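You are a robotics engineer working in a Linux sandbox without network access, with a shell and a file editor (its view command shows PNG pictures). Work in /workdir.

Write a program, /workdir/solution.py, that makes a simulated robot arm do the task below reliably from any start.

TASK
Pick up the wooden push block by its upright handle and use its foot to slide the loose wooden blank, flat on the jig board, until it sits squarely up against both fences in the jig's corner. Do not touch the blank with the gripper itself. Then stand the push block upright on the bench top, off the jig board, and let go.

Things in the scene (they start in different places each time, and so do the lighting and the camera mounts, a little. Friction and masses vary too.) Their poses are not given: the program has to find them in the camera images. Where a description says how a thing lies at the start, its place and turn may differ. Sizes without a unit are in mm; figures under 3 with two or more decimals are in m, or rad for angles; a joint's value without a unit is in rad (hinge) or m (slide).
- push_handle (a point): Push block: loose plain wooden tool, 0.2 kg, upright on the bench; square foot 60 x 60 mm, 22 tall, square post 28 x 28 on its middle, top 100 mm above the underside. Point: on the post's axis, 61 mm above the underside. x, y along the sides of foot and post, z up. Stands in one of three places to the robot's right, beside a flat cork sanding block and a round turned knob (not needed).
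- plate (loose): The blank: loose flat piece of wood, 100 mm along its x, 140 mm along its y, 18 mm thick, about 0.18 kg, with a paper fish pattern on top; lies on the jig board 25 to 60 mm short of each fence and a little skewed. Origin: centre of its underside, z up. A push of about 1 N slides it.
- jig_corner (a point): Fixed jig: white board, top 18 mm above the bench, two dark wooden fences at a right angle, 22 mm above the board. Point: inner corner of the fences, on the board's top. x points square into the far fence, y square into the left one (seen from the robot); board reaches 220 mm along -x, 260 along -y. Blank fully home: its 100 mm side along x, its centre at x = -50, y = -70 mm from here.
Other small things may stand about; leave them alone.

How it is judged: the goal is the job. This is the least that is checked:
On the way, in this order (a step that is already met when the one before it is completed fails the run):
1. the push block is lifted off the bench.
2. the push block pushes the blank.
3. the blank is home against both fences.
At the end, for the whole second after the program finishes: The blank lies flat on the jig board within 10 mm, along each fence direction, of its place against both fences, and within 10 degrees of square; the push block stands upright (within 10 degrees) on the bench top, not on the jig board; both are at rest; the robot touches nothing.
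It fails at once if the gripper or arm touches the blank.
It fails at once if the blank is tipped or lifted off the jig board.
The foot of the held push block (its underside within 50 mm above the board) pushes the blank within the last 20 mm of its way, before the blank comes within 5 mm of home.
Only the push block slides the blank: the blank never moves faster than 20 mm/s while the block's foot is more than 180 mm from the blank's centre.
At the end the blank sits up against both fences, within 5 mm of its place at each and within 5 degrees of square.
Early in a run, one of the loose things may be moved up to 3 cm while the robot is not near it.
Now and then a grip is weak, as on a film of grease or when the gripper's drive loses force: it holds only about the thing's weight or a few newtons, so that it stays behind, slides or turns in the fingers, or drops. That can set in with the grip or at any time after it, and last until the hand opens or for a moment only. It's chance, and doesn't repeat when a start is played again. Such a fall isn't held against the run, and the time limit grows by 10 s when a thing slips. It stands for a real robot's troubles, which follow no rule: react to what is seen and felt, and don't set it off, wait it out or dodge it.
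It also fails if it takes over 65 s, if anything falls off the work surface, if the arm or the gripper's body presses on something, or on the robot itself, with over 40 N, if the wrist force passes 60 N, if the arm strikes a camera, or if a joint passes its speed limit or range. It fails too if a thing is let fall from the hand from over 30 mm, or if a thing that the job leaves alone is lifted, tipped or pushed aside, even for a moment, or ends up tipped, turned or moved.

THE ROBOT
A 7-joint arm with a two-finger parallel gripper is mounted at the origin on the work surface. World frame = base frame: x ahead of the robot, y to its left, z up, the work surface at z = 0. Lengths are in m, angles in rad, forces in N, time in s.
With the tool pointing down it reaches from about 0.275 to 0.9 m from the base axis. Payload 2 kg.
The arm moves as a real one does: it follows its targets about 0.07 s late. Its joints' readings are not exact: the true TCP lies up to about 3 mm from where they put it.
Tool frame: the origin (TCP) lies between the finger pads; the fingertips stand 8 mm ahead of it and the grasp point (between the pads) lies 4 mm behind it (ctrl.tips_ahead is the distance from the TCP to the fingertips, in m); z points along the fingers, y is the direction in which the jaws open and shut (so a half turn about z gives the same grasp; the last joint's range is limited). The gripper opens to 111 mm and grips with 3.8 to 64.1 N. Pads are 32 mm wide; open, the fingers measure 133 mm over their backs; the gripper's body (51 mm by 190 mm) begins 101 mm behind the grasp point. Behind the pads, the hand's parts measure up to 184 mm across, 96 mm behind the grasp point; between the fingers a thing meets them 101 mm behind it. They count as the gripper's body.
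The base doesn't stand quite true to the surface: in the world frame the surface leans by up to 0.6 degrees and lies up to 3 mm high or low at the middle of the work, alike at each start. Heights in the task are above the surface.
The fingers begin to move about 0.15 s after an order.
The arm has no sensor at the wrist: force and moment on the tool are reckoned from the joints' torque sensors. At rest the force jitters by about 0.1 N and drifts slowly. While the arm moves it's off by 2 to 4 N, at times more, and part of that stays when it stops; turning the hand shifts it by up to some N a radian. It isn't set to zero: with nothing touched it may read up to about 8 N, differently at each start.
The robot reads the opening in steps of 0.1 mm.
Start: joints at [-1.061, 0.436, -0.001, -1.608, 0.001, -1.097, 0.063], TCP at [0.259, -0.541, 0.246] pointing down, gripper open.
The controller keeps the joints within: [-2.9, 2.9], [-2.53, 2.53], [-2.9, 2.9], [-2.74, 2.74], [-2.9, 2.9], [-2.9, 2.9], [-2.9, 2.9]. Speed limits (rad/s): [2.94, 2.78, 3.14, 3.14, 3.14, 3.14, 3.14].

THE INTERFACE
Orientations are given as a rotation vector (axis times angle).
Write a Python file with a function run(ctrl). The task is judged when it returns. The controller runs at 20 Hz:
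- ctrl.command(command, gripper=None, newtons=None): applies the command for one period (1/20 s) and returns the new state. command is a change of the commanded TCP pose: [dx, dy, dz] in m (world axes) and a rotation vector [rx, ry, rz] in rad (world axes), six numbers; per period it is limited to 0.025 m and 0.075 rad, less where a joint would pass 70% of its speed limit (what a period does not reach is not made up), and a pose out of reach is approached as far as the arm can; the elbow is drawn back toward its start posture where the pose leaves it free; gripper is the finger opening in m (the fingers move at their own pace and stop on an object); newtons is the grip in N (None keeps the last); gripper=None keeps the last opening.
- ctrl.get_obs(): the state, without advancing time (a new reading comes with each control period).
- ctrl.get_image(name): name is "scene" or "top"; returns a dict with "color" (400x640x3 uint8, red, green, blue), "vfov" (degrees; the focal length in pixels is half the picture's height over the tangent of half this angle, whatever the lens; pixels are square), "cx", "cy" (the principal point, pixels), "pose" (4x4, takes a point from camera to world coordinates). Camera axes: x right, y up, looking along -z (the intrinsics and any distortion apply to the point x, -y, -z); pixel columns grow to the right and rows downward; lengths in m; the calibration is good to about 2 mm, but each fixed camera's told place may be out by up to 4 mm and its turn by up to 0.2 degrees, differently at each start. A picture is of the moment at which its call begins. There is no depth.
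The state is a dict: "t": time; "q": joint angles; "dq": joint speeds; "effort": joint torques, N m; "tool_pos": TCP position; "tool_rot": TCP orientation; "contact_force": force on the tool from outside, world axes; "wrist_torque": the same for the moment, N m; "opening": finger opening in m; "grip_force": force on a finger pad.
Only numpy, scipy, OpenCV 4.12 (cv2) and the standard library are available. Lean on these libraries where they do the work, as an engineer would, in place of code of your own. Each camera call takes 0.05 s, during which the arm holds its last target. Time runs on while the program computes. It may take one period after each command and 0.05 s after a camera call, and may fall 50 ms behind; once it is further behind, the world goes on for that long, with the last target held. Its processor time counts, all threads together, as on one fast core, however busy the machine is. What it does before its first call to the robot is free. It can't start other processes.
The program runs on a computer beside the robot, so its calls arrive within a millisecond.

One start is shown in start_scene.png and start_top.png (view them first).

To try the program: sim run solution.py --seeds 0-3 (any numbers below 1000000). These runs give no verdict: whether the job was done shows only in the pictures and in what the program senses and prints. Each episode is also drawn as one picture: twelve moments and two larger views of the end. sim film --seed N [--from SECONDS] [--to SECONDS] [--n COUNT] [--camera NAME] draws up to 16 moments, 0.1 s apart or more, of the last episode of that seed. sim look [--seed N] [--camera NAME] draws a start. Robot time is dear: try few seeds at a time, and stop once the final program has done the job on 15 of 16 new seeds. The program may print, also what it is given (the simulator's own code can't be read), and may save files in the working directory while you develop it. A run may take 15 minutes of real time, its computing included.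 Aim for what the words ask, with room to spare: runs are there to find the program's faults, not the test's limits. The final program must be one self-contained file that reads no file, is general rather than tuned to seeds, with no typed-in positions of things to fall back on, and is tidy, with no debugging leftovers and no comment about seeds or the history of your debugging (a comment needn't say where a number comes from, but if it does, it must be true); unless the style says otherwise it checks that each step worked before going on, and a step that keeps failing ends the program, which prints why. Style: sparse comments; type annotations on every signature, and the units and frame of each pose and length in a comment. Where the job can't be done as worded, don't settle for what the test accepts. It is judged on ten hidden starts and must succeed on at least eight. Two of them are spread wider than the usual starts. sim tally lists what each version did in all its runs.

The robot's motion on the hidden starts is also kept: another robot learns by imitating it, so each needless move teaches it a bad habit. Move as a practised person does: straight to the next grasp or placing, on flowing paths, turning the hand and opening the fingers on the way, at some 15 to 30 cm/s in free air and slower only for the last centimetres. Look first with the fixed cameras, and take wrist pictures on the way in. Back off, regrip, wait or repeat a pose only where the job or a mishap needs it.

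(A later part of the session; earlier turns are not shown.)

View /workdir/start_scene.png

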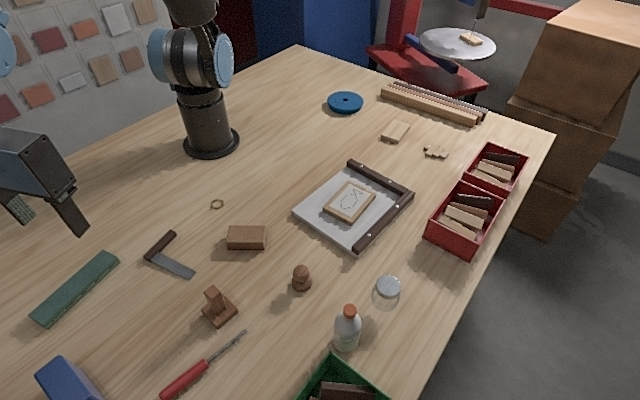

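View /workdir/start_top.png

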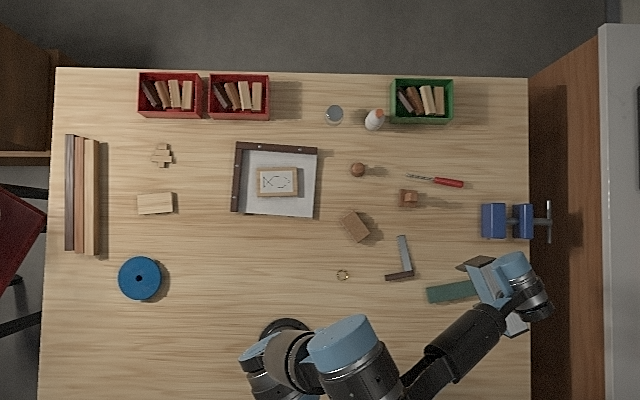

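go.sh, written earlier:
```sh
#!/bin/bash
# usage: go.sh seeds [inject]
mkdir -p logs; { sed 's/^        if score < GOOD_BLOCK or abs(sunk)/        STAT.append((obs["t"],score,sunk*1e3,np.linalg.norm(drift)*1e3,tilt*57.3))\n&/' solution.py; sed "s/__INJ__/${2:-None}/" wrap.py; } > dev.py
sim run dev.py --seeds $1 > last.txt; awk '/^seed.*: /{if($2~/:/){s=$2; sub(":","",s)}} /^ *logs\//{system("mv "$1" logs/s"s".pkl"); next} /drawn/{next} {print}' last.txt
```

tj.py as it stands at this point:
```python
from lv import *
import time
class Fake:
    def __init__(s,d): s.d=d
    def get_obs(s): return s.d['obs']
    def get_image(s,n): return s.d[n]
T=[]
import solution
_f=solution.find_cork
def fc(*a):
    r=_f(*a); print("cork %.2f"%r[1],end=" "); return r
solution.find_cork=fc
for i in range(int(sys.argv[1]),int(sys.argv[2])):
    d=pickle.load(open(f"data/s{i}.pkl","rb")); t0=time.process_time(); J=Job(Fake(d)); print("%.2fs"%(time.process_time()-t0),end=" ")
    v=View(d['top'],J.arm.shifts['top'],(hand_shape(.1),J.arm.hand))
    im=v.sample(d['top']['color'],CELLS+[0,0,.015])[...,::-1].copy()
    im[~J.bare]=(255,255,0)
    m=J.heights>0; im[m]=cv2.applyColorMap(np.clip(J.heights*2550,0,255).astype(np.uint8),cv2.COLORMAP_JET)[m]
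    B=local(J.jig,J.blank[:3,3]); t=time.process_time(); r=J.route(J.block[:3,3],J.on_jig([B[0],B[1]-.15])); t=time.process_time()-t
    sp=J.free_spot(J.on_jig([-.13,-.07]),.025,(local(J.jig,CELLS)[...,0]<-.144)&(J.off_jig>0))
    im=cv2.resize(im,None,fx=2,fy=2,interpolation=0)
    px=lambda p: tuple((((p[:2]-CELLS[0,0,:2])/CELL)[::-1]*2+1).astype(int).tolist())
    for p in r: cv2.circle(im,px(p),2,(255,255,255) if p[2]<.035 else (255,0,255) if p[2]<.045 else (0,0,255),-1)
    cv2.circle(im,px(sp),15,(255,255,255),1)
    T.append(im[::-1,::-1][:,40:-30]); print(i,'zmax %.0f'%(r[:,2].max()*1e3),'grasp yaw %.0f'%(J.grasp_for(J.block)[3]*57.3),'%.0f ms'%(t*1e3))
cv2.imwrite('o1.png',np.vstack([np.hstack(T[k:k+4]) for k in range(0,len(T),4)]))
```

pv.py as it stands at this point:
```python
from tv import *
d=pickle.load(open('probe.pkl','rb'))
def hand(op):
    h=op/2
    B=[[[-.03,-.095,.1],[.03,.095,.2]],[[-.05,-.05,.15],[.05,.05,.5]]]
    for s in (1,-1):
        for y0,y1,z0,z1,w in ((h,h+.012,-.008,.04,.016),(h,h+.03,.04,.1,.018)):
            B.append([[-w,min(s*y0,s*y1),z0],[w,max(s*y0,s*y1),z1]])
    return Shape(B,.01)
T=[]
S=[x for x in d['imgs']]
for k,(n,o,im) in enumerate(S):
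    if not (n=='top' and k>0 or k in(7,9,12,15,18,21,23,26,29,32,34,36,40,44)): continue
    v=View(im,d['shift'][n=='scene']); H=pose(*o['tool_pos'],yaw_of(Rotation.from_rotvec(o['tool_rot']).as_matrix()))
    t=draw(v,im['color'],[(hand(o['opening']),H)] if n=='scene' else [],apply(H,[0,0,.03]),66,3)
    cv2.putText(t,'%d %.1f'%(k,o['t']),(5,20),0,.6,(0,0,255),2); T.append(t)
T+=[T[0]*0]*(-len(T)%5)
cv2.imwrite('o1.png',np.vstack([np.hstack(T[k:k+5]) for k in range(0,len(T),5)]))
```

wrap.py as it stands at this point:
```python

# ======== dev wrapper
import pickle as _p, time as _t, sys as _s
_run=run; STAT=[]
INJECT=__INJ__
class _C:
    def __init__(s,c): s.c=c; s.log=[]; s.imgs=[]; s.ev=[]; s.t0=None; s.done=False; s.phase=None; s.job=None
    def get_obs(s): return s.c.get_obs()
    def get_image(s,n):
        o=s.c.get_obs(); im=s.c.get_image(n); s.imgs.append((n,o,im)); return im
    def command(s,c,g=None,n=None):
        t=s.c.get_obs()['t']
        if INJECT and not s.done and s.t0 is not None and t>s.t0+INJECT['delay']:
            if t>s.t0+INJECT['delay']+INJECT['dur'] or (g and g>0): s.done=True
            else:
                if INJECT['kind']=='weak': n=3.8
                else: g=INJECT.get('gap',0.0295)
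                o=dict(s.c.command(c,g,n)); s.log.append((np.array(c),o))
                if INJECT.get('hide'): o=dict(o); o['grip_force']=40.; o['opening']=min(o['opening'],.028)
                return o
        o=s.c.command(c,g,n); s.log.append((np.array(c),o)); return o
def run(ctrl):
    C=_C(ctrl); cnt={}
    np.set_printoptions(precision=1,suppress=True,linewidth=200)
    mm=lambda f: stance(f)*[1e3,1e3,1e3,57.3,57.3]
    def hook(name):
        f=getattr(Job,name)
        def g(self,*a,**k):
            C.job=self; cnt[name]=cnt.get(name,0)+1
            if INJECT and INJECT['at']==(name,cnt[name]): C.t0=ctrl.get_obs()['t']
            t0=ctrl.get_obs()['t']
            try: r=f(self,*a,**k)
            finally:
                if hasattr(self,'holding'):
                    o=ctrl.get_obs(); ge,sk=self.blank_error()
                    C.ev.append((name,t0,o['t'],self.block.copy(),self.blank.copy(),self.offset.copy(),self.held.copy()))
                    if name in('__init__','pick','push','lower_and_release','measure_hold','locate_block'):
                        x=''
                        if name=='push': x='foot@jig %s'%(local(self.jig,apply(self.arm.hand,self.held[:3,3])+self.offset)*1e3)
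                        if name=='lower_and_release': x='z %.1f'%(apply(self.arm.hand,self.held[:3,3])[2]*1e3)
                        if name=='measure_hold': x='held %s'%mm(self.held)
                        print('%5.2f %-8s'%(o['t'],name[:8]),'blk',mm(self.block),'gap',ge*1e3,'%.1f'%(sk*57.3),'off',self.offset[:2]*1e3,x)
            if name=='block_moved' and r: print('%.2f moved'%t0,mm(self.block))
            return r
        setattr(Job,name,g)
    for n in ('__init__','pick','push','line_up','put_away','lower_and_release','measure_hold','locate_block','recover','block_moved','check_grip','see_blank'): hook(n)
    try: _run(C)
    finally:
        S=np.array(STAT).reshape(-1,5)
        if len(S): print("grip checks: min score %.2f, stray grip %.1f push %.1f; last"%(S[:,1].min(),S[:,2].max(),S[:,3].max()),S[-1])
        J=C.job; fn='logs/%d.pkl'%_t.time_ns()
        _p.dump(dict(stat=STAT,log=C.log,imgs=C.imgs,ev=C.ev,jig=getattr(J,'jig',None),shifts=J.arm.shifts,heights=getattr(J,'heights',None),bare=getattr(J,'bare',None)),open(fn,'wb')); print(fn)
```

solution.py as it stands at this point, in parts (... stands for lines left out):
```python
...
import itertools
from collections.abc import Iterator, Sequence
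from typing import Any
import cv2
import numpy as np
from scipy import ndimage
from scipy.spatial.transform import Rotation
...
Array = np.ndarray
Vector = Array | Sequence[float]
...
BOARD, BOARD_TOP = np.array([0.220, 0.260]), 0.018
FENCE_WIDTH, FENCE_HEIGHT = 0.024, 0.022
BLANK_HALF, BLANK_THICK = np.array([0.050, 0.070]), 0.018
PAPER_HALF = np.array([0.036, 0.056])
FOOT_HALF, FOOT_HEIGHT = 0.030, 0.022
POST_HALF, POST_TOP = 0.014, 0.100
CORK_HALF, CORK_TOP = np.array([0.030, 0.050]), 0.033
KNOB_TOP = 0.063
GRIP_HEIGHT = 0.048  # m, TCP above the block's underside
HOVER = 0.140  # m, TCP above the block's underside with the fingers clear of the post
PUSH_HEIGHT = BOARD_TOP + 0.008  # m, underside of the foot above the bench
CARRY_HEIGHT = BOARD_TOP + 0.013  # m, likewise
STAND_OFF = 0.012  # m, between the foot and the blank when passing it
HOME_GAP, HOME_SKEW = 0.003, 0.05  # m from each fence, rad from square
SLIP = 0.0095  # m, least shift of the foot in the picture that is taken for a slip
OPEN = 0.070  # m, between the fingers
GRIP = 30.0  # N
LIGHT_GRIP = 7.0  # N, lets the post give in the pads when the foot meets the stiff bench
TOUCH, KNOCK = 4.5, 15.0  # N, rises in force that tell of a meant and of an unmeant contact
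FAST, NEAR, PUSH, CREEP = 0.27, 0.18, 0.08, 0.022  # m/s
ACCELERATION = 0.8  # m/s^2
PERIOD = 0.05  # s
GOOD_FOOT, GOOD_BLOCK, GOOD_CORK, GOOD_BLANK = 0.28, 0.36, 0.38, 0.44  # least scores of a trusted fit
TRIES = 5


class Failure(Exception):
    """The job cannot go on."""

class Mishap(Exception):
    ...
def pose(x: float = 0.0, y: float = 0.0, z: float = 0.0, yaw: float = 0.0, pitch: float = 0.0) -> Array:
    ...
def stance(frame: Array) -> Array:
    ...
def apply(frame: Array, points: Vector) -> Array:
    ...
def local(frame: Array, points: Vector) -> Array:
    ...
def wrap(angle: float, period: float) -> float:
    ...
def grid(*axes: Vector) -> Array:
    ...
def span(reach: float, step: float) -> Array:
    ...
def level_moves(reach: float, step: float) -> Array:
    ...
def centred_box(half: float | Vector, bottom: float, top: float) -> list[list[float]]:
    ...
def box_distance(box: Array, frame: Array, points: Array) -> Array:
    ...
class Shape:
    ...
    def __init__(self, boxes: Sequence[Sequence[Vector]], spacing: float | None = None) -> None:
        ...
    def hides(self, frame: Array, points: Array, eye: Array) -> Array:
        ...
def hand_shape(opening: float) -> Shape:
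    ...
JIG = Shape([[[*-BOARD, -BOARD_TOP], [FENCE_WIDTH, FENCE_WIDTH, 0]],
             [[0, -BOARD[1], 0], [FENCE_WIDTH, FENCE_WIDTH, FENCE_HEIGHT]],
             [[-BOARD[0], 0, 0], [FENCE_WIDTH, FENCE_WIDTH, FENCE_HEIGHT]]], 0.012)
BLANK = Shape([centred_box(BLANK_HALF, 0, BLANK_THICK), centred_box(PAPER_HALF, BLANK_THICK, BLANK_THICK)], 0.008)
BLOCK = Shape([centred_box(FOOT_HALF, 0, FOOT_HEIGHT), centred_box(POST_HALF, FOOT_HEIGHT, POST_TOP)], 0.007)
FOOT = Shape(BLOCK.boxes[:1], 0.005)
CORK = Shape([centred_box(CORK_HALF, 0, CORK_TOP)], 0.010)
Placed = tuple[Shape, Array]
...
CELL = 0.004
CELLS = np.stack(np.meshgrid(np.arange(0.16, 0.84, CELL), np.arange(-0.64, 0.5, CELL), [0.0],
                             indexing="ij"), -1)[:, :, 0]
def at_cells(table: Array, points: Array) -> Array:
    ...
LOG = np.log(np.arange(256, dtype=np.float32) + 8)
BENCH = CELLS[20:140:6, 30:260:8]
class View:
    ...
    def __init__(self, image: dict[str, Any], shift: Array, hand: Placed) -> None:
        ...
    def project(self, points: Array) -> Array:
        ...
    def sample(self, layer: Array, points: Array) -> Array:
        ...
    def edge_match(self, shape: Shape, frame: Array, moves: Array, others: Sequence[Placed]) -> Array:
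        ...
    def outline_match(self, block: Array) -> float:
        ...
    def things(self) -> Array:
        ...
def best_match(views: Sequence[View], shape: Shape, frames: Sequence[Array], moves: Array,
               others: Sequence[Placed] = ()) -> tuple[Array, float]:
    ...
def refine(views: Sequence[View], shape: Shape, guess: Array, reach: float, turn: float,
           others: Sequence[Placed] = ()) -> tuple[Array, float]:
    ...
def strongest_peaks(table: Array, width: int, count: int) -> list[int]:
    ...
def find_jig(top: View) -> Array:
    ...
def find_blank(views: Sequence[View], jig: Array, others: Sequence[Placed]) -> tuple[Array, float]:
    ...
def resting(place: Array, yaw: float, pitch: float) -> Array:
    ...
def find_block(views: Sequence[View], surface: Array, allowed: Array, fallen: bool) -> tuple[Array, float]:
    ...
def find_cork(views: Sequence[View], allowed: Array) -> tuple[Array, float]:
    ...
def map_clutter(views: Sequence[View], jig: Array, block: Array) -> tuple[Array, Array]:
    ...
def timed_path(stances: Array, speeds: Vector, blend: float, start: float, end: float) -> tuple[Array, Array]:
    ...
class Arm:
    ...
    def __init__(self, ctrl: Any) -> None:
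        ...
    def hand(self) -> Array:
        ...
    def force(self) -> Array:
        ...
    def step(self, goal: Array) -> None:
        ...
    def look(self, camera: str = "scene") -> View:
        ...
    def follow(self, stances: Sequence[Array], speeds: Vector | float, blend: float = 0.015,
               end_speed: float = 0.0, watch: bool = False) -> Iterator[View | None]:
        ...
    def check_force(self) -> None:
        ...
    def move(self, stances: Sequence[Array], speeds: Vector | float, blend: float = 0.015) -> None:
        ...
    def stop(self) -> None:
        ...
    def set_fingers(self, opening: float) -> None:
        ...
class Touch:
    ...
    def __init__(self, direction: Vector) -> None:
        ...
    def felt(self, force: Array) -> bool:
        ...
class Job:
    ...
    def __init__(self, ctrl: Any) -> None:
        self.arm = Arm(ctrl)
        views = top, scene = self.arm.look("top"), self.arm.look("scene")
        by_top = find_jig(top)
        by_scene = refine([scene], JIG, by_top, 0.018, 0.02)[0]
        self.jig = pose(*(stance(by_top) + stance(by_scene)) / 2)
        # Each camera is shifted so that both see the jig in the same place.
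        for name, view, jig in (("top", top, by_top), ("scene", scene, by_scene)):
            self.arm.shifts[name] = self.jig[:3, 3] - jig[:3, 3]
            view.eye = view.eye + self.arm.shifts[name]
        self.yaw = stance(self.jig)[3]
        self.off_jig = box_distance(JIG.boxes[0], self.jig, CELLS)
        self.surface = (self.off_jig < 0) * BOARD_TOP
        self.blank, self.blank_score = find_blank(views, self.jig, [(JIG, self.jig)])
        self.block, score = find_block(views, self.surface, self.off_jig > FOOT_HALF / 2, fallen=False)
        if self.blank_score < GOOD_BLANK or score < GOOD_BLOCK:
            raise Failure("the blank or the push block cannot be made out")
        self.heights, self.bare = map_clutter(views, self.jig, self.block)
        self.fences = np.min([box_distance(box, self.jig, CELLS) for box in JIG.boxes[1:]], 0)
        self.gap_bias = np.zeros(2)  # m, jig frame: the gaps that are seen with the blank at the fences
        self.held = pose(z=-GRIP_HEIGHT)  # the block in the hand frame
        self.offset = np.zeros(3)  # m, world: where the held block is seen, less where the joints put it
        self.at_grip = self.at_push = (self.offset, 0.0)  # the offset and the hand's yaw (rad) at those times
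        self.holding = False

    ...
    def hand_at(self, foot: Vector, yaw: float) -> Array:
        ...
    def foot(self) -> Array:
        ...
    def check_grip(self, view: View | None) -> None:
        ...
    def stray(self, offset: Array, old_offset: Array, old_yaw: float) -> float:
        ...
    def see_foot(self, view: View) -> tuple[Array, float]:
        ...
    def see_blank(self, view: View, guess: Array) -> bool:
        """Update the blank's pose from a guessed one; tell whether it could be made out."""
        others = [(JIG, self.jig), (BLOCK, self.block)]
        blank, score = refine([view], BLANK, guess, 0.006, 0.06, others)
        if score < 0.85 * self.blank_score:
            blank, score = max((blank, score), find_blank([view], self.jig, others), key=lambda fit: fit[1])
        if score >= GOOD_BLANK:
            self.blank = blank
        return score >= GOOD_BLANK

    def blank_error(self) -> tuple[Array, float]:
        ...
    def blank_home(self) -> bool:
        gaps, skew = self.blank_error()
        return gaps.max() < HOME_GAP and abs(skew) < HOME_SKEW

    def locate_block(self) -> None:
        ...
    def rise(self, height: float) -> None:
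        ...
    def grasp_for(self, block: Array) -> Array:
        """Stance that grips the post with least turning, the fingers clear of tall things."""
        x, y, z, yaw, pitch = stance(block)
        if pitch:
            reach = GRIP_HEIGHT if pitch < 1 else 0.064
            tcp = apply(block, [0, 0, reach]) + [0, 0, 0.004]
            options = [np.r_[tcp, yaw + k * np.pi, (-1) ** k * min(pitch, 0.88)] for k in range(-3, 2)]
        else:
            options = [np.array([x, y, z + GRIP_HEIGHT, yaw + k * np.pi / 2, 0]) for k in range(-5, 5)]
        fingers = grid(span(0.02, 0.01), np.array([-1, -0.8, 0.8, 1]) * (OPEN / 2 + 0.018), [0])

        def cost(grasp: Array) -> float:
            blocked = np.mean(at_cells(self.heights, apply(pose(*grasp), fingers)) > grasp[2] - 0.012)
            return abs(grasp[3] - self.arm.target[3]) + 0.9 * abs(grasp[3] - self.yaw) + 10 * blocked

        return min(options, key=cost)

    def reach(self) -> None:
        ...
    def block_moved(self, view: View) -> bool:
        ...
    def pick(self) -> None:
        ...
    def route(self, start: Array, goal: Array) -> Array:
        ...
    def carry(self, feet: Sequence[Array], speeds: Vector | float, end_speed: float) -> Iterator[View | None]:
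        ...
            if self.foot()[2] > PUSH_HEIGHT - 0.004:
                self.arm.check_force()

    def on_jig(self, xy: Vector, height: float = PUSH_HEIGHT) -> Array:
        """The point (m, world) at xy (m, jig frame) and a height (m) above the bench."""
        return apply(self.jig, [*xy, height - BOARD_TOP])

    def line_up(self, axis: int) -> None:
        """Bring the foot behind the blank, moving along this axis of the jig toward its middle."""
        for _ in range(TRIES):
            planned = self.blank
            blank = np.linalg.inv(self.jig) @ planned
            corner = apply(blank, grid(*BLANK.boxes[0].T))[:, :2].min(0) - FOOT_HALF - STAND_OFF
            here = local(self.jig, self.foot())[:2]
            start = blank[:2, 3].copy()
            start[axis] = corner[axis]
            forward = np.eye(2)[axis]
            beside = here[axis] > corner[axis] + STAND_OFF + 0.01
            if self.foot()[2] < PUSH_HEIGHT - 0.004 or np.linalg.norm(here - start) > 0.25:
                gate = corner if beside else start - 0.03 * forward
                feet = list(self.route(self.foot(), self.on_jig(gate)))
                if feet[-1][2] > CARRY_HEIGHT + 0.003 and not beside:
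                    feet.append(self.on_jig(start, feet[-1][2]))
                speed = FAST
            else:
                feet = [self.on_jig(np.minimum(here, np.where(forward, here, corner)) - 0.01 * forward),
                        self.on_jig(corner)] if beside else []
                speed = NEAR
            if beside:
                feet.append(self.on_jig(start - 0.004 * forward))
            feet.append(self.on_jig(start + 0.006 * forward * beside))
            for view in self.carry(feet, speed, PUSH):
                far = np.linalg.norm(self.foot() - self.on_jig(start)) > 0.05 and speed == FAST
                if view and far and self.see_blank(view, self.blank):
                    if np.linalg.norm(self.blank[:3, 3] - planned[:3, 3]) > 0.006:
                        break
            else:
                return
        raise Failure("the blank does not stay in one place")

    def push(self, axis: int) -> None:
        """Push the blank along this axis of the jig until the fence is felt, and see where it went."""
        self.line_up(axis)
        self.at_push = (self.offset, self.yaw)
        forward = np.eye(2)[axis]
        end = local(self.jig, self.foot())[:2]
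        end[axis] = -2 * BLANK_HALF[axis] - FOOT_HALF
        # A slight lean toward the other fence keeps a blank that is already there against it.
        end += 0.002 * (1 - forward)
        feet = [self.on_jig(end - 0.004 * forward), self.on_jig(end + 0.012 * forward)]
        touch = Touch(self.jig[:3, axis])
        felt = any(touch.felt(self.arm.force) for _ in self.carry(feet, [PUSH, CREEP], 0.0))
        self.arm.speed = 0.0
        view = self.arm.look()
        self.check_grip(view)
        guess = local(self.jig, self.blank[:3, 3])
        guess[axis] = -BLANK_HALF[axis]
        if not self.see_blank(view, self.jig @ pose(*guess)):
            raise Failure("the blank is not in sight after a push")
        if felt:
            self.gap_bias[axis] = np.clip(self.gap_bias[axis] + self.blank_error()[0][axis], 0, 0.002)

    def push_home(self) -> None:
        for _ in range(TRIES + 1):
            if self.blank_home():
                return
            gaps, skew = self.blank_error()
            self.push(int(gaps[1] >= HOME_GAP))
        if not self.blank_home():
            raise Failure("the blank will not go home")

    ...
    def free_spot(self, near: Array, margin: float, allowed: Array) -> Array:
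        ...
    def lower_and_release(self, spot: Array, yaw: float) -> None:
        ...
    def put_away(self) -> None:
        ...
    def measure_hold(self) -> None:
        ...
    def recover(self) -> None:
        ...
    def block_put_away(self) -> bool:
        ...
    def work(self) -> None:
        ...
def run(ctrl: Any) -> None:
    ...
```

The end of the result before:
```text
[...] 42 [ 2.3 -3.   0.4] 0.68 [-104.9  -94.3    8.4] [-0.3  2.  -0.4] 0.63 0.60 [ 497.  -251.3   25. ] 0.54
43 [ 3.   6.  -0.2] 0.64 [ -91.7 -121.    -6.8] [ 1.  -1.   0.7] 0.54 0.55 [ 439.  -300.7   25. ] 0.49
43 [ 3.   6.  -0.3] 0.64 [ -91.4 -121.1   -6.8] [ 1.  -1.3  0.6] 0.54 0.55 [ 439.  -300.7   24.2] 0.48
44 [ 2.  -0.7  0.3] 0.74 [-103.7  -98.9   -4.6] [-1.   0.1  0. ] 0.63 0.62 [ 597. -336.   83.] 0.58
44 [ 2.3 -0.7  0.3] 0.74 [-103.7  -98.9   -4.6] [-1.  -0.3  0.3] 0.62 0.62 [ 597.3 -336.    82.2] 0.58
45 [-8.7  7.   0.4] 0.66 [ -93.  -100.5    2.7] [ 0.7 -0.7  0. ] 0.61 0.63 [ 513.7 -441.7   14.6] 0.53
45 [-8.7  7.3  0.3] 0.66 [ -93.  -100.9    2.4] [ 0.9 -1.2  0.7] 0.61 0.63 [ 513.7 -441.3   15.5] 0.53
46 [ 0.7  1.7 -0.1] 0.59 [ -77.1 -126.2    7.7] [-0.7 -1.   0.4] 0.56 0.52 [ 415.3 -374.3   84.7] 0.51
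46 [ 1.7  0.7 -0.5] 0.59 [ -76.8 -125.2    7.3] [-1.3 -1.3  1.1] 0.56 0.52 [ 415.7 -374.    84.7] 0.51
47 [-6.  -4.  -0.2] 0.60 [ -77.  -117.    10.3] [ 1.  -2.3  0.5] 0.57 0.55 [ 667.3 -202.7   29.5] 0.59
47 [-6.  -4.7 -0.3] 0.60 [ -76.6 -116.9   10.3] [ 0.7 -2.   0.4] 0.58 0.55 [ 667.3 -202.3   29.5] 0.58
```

```bash
cd /workdir; python3 - <<'E'
s=open('solution.py').read()
def rep(a,b):
    global s
    assert s.count(a)==1,(s.count(a),a); s=s.replace(a,b)
rep("by_top, 0.018, 0.02","by_top, 0.024, 0.02")
rep("0.28, 0.36, 0.38, 0.44","0.28, 0.36, 0.38, 0.40")
rep("""        if score >= GOOD_BLANK:
            self.blank = blank
        return score >= GOOD_BLANK
""","""        seen = score > 0.7 * self.blank_score
        if seen:
            self.blank = blank
        return seen
""")
rep("""        fingers = grid(span(0.02, 0.01), np.array([-1, -0.8, 0.8, 1]) * (OPEN / 2 + 0.018), [0])

        def cost(grasp: Array) -> float:
            blocked = np.mean(at_cells(self.heights, apply(pose(*grasp), fingers)) > grasp[2] - 0.012)
            return abs(grasp[3] - self.arm.target[3]) + 0.9 * abs(grasp[3] - self.yaw) + 10 * blocked
""","""        # The undersides of the open fingers and of the hand's body, with a margin (m, hand frame).
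        underside = np.vstack([grid(span(0.02, 0.005), np.array([-1, -0.8, 0.8, 1]) * (OPEN / 2 + 0.018), [-0.012]),
                               grid(span(0.04, 0.01), span(0.11, 0.01), [0.07])])

        def cost(grasp: Array) -> float:
            points = apply(pose(*grasp), underside)
            blocked = np.sum(at_cells(self.heights, points) > points[:, 2])
            return abs(grasp[3] - self.arm.target[3]) + 0.9 * abs(grasp[3] - self.yaw) + 0.3 * blocked
""")
rep("the fingers clear of tall things","the hand clear of tall things")
open('solution.py','w').write(s)
t=open('tj.py').read()
t=t.replace("    T.append(im[::-1,::-1][:,40:-30])","    cv2.polylines(im,[np.array([px(p) for p in apply(J.block,[[-.03,-.03,0],[.03,-.03,0],[.03,.03,0],[-.03,.03,0]])])],1,(0,255,0)); g=pose(*J.grasp_for(J.block)); cv2.line(im,px(apply(g,[0,.095,0])),px(apply(g,[0,-.095,0])),(0,0,0))\n    T.append(im[::-1,::-1][:,90:-70])").replace("k+4]","k+5]").replace("len(T),4)","len(T),5)").replace("cv2.imwrite","T+=[T[0]*0]*(-len(T)%5)\ncv2.imwrite")
open('tj.py','w').write(t)
E
python3 tj.py 16 48 | awk '{printf "%s(c%s z%s y%s) ",$4,$2,$6,$9}'
```

View /workdir/o1.png

```text
16(c0.40 z31 y-60) 17(c0.48 z31 y6) 18(c0.42 z50 y-76) 19(c0.48 z31 y3) 20(c0.55 z43 y-23) 21(c0.50 z31 y3) 22(c0.41 z31 y-52) 23(c0.47 z60 y-22) 24(c0.57 z43 y-17) 25(c0.48 z31 y-64) 26(c0.48 z43 y-14) 27(c0.45 z43 y-29) 28(c0.51 z73 y-60) 29(c0.51 z31 y-1) 30(c0.48 z31 y12) 31(c0.41 z43 y-45) 32(c0.52 z31 y3) 33(c0.48 z31 y-26) 34(c0.45 z31 y-71) 35(c0.43 z31 y-19) 36(c0.47 z43 y-7) 37(c0.45 z31 y-71) 38(c0.53 z31 y-19) 39(c0.50 z31 y-78) 40(c0.47 z43 y-44) 41(c0.51 z31 y-60) 42(c0.46 z31 y-65) 43(c0.40 z43 y-65) 44(c0.45 z31 y-7) 45(c0.43 z73 y15) 46(c0.42 z60 y-5) 47(c0.48 z31 y-60)
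```

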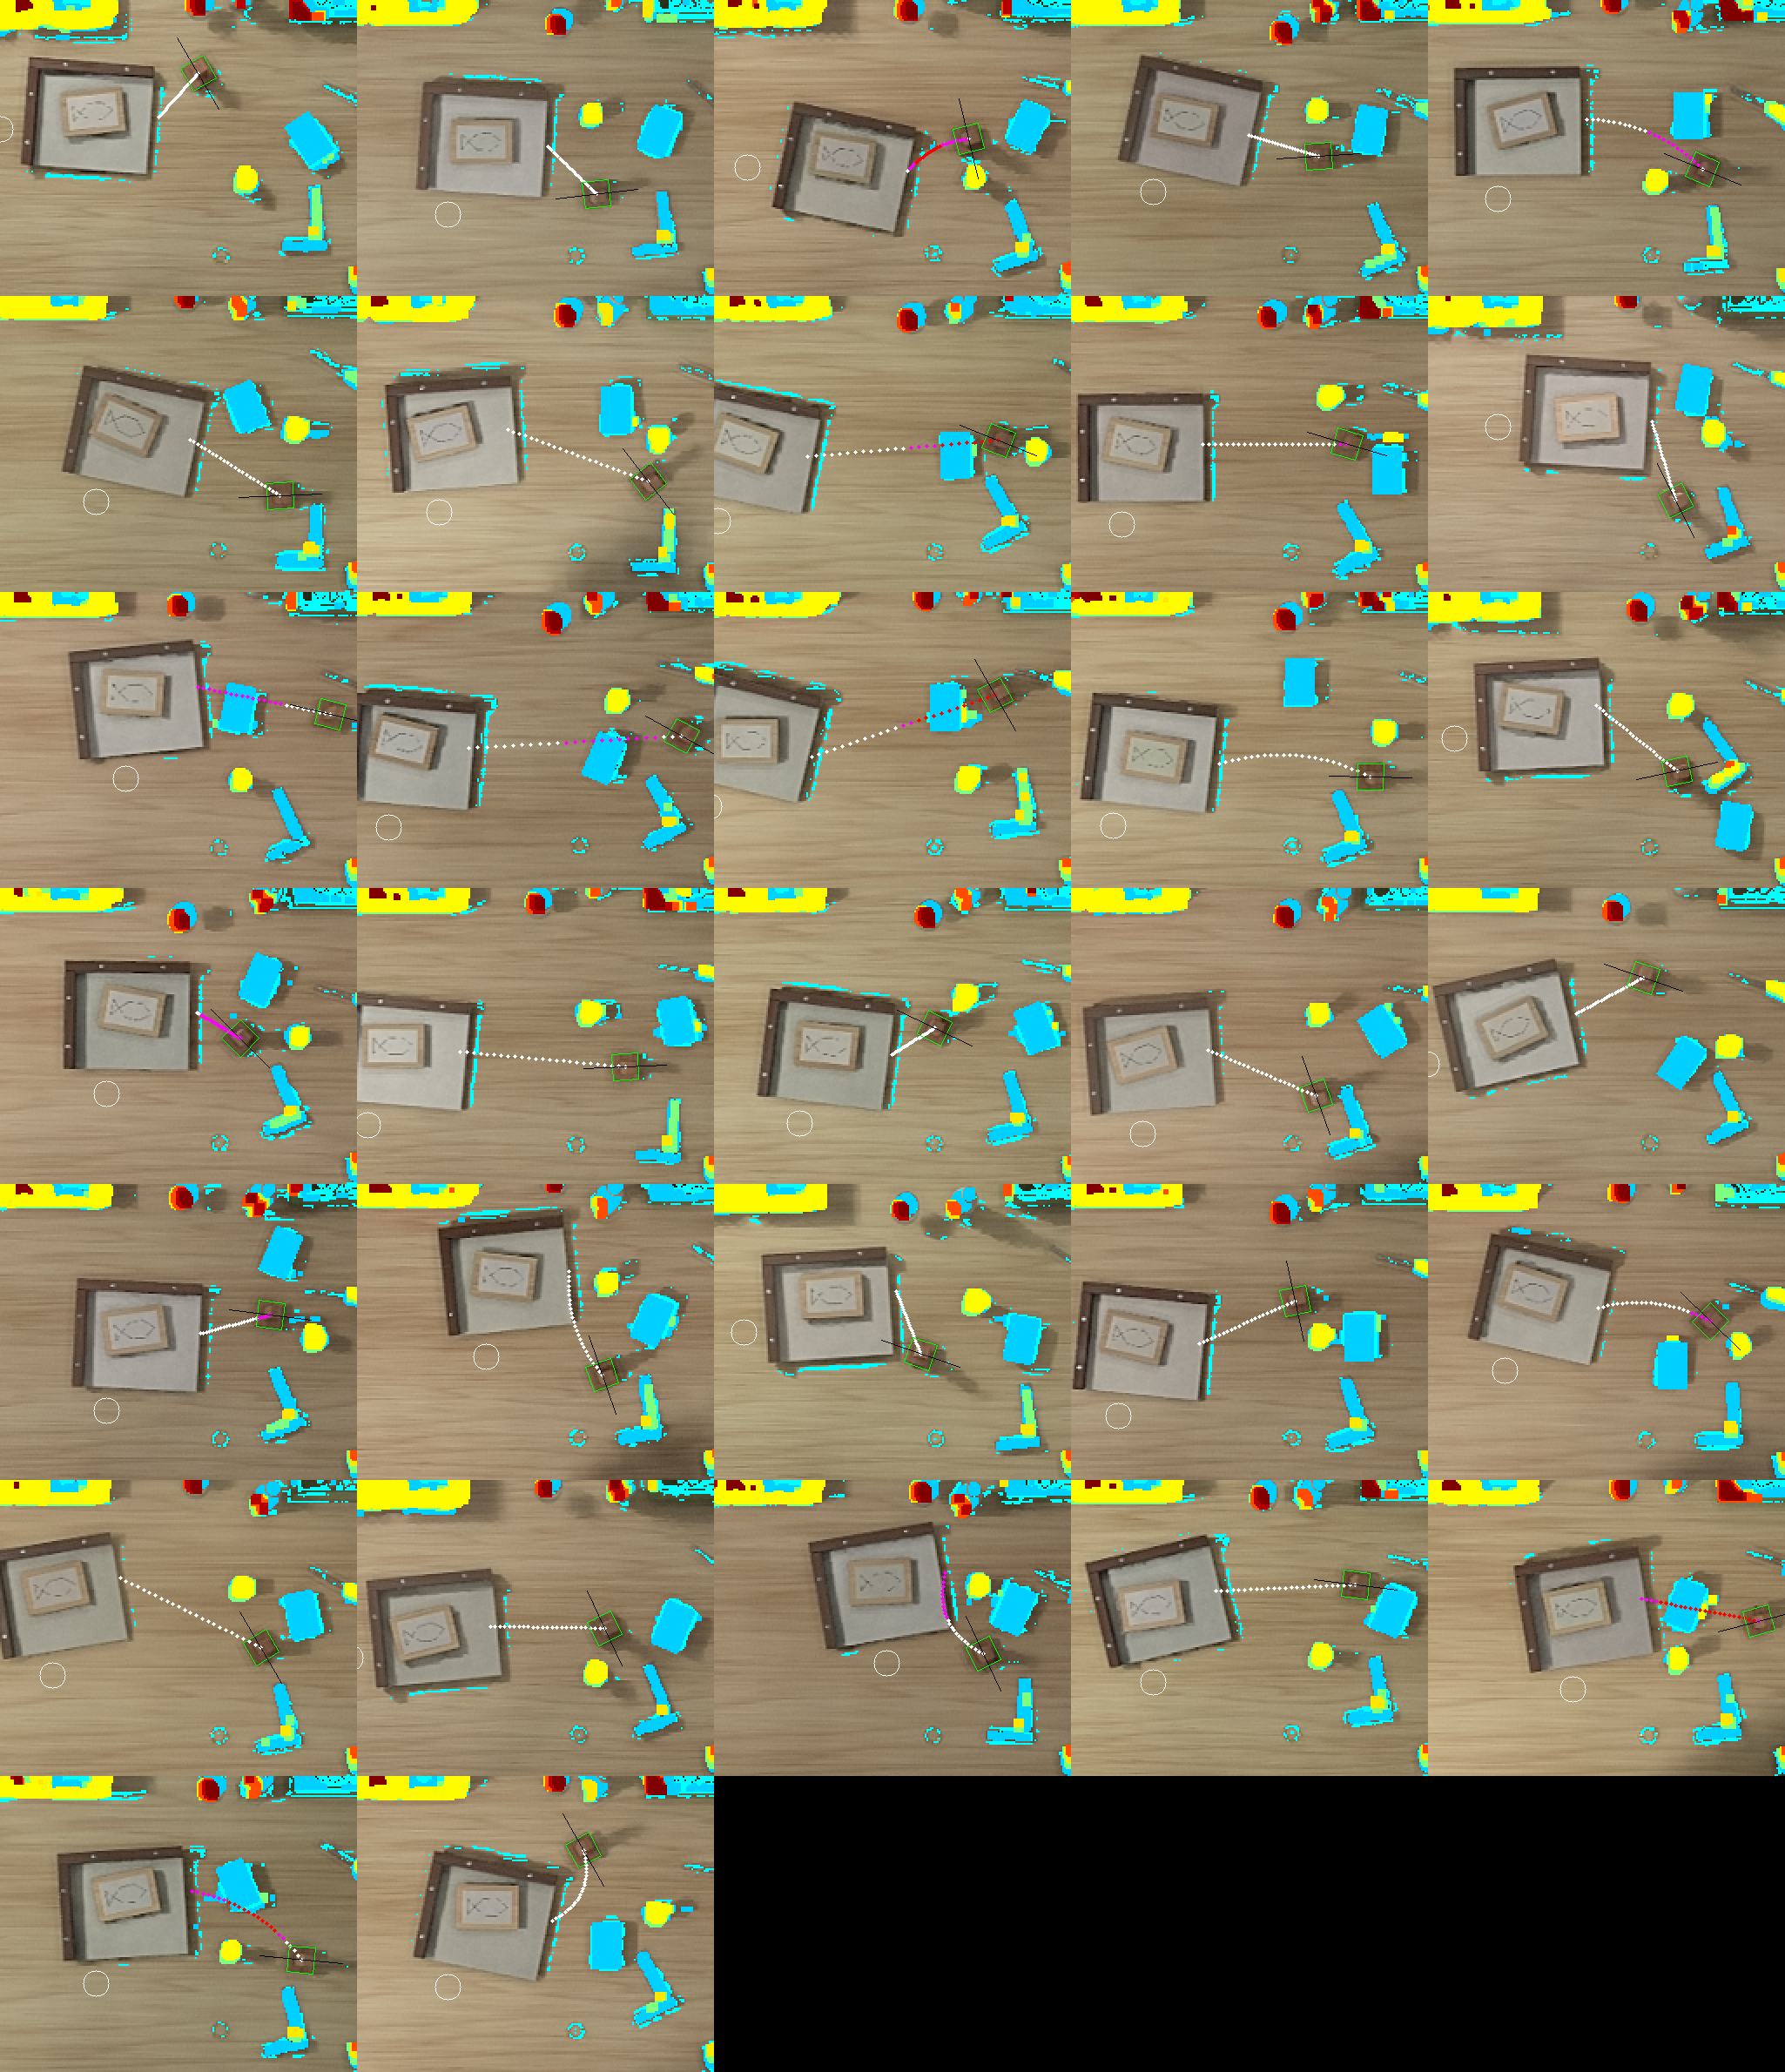

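```bash
cd /workdir; python3 - <<'E'
s=open('solution.py').read()
def rep(a,b):
    global s
    assert s.count(a)==1,(s.count(a),a); s=s.replace(a,b)
a=s.index("    def line_up"); b=s.index("    def push(self")
s=s[:a]+'''    def outer_corner(self) -> Array:
        """Where the foot (m, jig frame) just clears the blank along both axes."""
        corners = local(self.jig, apply(self.blank, grid(*BLANK.boxes[0].T)))
        return corners[:, :2].min(0) - FOOT_HALF - STAND_OFF

    def push_start(self, axis: int) -> tuple[Array, bool]:
        """Where the foot (m, jig frame) starts a push along this axis, and whether it has room there."""
        forward = np.eye(2)[axis]
        middle = np.where(forward, self.outer_corner(), local(self.jig, self.blank[:3, 3])[:2])
        for closer, aside in grid([0, STAND_OFF / 2], [0, -0.015, 0.015]):
            start = middle + closer * forward + aside * (1 - forward)
            sole = apply(self.jig, level_moves(FOOT_HALF + 0.003, 0.003) + [*start, 0])
            if not at_cells(self.heights, sole).any():
                return start, True
        return middle + STAND_OFF / 2 * forward, False

    def approach(self, axis: int) -> tuple[list[Array], float]:
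        """Points for the foot (m, world) that lead round the blank to a push's start, and a speed (m/s)."""
        forward, corner, (start, _) = np.eye(2)[axis], self.outer_corner(), self.push_start(axis)
        foot = self.foot()
        here = local(self.jig, foot)[:2]
        beside = here[axis] > corner[axis] + STAND_OFF + 0.01
        on_board = foot[2] > BOARD_TOP - 0.004 and box_distance(JIG.boxes[0], self.jig, foot) < 0
        if on_board:
            feet = [np.r_[foot[:2], PUSH_HEIGHT]]
            if beside:
                feet += [self.on_jig(np.where(forward, here - 0.01, np.minimum(here, corner))), self.on_jig(corner)]
        else:
            feet = list(self.route(foot, self.on_jig(corner if beside else start - 0.03 * forward)))
            if feet[-1][2] > CARRY_HEIGHT + 0.003 and not beside:
                feet.append(self.on_jig(start, feet[-1][2]))
        if beside:
            feet += [self.on_jig(start - 0.004 * forward), self.on_jig(start + 0.006 * forward)]
        else:
            feet.append(self.on_jig(start))
        return feet, NEAR if on_board else FAST

    def line_up(self, axis: int) -> None:
        """Bring the foot behind the blank for a push along this axis; follow the blank if it is moved."""
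        for _ in range(TRIES):
            planned = self.blank[:3, 3]
            for view in self.carry(*self.approach(axis), PUSH):
                if view and np.linalg.norm(self.foot() - planned) > 0.17 and self.see_blank(view, self.blank):
                    if np.linalg.norm(self.blank[:3, 3] - planned) > 0.006:
                        break
            else:
                return
        raise Failure("the blank does not stay in one place")

'''+s[b:]
rep("""            gaps, skew = self.blank_error()
            self.push(int(gaps[1] >= HOME_GAP))
""","""            short = self.blank_error()[0] >= HOME_GAP
            self.push(int(short[1] and (self.push_start(1)[1] or not short[0])))
""")
rep('''    def push_home(self) -> None:
''','''    def push_home(self) -> None:
        """Push to the left fence and then to the far one, unless there is no room to start that way."""
''')
open('solution.py','w').write(s)
w=open('wrap.py').read()
w=w.replace("    def get_obs(s): return s.c.get_obs()","""    def get_obs(s):
        o=dict(s.c.get_obs())
        if INJECT and INJECT.get('hide') and s.t0 is not None and o['t']>s.t0+INJECT['delay'] and o['t']<s.tend+.3 and s.g==0: o['grip_force']=30.; o['opening']=min(o['opening'],.028)
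        return o""").replace("s.phase=None","s.tend=1e9; s.g=1").replace("        t=s.c.get_obs()['t']\n","        t=s.c.get_obs()['t']; s.g=g\n").replace("s.done=True","s.done=True; s.tend=t")
w=w.replace("""                if INJECT.get('hide'): o=dict(o); o['grip_force']=40.; o['opening']=min(o['opening'],.028)
                return o""","                return s.get_obs()").replace("s.log.append((np.array(c),o)); return o","s.log.append((np.array(c),o)); return s.get_obs()")
open('wrap.py','w').write(w)
E
./go.sh 26 "dict(at=('line_up',1),delay=-.01,dur=99,kind='open',hide=1)"
./go.sh 29 "dict(at=('line_up',1),delay=.8,dur=99,kind='open',hide=1)"
./go.sh 43 "dict(at=('line_up',2),delay=1.5,dur=99,kind='weak',hide=1)"
./go.sh 28 "dict(at=('line_up',1),delay=.9,dur=.3,kind='open',gap=.034,hide=0)"

```

```text
seed 26: ran (4.78 s, 0.28 s of it while the program computed)
  peaks (forces smoothed over 0.04 s; joint_speed as a share of its limit): {'wrist_N': 2.76, 'joint_speed': 0.12}
  printed:
     0.33 __init__ blk [ 556.7 -441.7    0.    76.2   -0. ] gap [31.5 40.5] -8.7 off [0. 0.] 
     2.73 pick     blk [ 554.4 -443.2    0.   -13.8   -0.1] gap [31.6 41.5] -9.1 off [-2.3 -1. ] 
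     3.23 push     blk [ 574.2 -449.    42.1  -13.7   -0.4] gap [31.6 41.5] -9.1 off [-0.9 -1.5] foot@jig [-173.  -556.    27.1]
    3.2 s: the block slipped in the fingers
     3.48 measure_ blk [ 550.  -431.5  -15.3  -13.1   -0.3] gap [31.6 41.5] -9.1 off [-2.3 -1. ] held [  -9.   -0. -108.    0.    0.]
    Stopped: there is no room to stand the push block.
    grip checks: min score 0.51, stray grip 18.9 push 18.9; last [ 3.2  0.5 18.9 18.9  0. ]
1 run
seed 29: ran (15.62 s, 0.28 s of it while the program computed)
  peaks (forces smoothed over 0.04 s; joint_speed as a share of its limit): {'wrist_N': 13.03, 'joint_speed': 0.26}
  printed:
     0.32 __init__ blk [ 413.  -370.     0.    -0.8   -0. ] gap [54.5 58.9] -2.6 off [0. 0.] 
     2.67 pick     blk [ 413.7 -373.1    0.    -0.8   -0.1] gap [54.3 59.9] -3.3 off [ 0.3 -2.3] 
     3.92 push     blk [ 481.9 -205.6   31.8   -4.3   -0.1] gap [54.4 59.6] -3.3 off [-0.5 -4.2] foot@jig [ -64.1 -426.5   13.7]
    3.9 s: the block slipped in the fingers
     4.17 measure_ blk [ 470.3 -159.2    4.5   -3.9   -0.2] gap [54.  59.5] -3.3 off [ 0.3 -2.3] held [  3.   0. -78.   0.   0.]
     5.28 lower_an blk [ 467.9 -165.1    0.    -4.7    0. ] gap [54.  59.5] -3.3 off [ 0.3 -2.3] z -9.4
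     5.53 locate_b blk [ 467.3 -167.8    0.    -4.7   -0. ] gap [54.  59.5] -3.3 off [ 0.3 -2.3] 
     6.38 pick     blk [ 466.7 -169.8    0.    -4.7   -0.1] gap [54.  59.5] -3.3 off [-1.  -1.3] 
     8.88 push     blk [459.6  84.5  26.7  -7.   -0. ] gap [53.4  0.9] -0.4 off [ 0.5 -4.1] foot@jig [-100.4 -170.3    8.7]
    11.62 push     blk [441.7 186.7  26.8  -6.8   0.1] gap [-1.5 -0.6] -0.4 off [-0.4 -4.4] foot@jig [-130.4  -72.2    8.5]
    13.57 lower_an blk [300.  220.    0.   -6.9   0. ] gap [-1.5 -0.6] -0.4 off [ 1.7 -5.1] z -4.4
    14.32 locate_b blk [305.  216.    0.   -2.7  -0. ] gap [-1.5 -0.6] -0.4 off [ 1.7 -5.1] 
    Done: the blank is home and the push block stands on the bench.
    grip checks: min score 0.53, stray grip 23.8 push 23.8; last [12.6  0.6  3.5  3.1  0. ]
1 run
seed 43: ran (16.48 s, 0.28 s of it while the program computed)
  peaks (forces smoothed over 0.04 s; joint_speed as a share of its limit): {'wrist_N': 12.92, 'joint_speed': 0.38}
  printed:
     0.33 __init__ blk [ 439.  -300.7    0.    25.    -0. ] gap [41.7 51. ] -6.8 off [0. 0.] 
     2.68 pick     blk [ 435.9 -302.2    0.   -65.    -0.1] gap [40.9 52.2] -6.0 off [-3.3 -1. ] 
     6.13 push     blk [ 611.7 -114.8   27.     9.5   -0.2] gap [40.3  0. ] -1.1 off [-3.6  0.4] foot@jig [ -88.4 -171.1    9.1]
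     8.88 push     blk [553.3 -25.6  26.8   9.5  -0.1] gap [40.3  0. ] -1.1 off [-5.6 -0.9] foot@jig [-123.   -70.2    8.8]
    8.9 s: the block slipped in the fingers
     9.13 measure_ blk [548.3 -19.6  27.1   9.5  17.1] gap [ 1.8 -0.1] 0.8 off [-3.5 -0.5] held [-15.1   3.  -48.7   0.   17.2]
    11.03 lower_an blk [544.  -24.   18.    9.5   0. ] gap [ 1.8 -0.1] 0.8 off [-3.5 -0.5] z 14.0
    11.28 locate_b blk [543.  -28.7  18.   10.3  -0. ] gap [ 1.8 -0.1] 0.8 off [-3.5 -0.5] 
    12.53 pick     blk [543.5 -30.   18.   10.3  -0.1] gap [ 1.5 -0. ] 0.1 off [ 0.3 -1. ] 
    14.43 lower_an blk [416.  -80.    0.    9.5   0. ] gap [ 1.5 -0. ] 0.1 off [1.1 0.3] z -2.1
    15.18 locate_b blk [416.3 -80.3   0.   11.2  -0. ] gap [ 1.5 -0. ] 0.1 off [1.1 0.3] 
    Done: the blank is home and the push block stands on the bench.
    grip checks: min score 0.40, stray grip 5.2 push 9.5; last [13.5  0.5  1.6  1.6  0. ]
1 run
seed 28: stopped at 9.13 s: the force at the wrist passed 60 N (9.13 s, 0.89 s of it while the program computed)
  peaks (forces smoothed over 0.04 s; joint_speed as a share of its limit): {'wrist_N': 60.4, 'joint_speed': 0.64}
  printed:
     0.32 __init__ blk [ 601.  -328.     0.    29.5   -0. ] gap [58.7 47.5] 13.0 off [0. 0.] 
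     3.02 pick     blk [ 600.7 -328.6    0.   -60.5   -0.1] gap [58.3 47.7] 13.4 off [0. 0.] 
     4.22 push     blk [ 568.6 -239.1   73.6  -50.     0. ] gap [58.2 48. ] 13.4 off [-0.6 -0.5] foot@jig [  45.4 -514.6   48.9]
    4.2 s: the grip gave way
     4.48 measure_ blk [ 532.9 -151.9   -5.7  -40.6    0.2] gap [58.6 47.8] 13.4 off [0. 0.] held [ -12.   -3. -108.    0.    0.]
     5.53 lower_an blk [ 534.7 -157.8   -0.   -41.1    0. ] gap [58.6 47.8] 13.4 off [0. 0.] z -6.2
     7.04 locate_b blk [ 563.  -142.3   30.    89.2   88.8] gap [58.6 47.8] 13.4 off [0. 0.] 
     9.09 pick     blk [ 563.  -142.3   30.    89.2   88.8] gap [58.2 48. ] 13.4 off [0. 0.] 
    9.1 s: the hand met something
    grip checks: min score 0.45, stray grip 1.4 push 1.4; last [4.  0.5 0.  0.  0. ]
1 run
```

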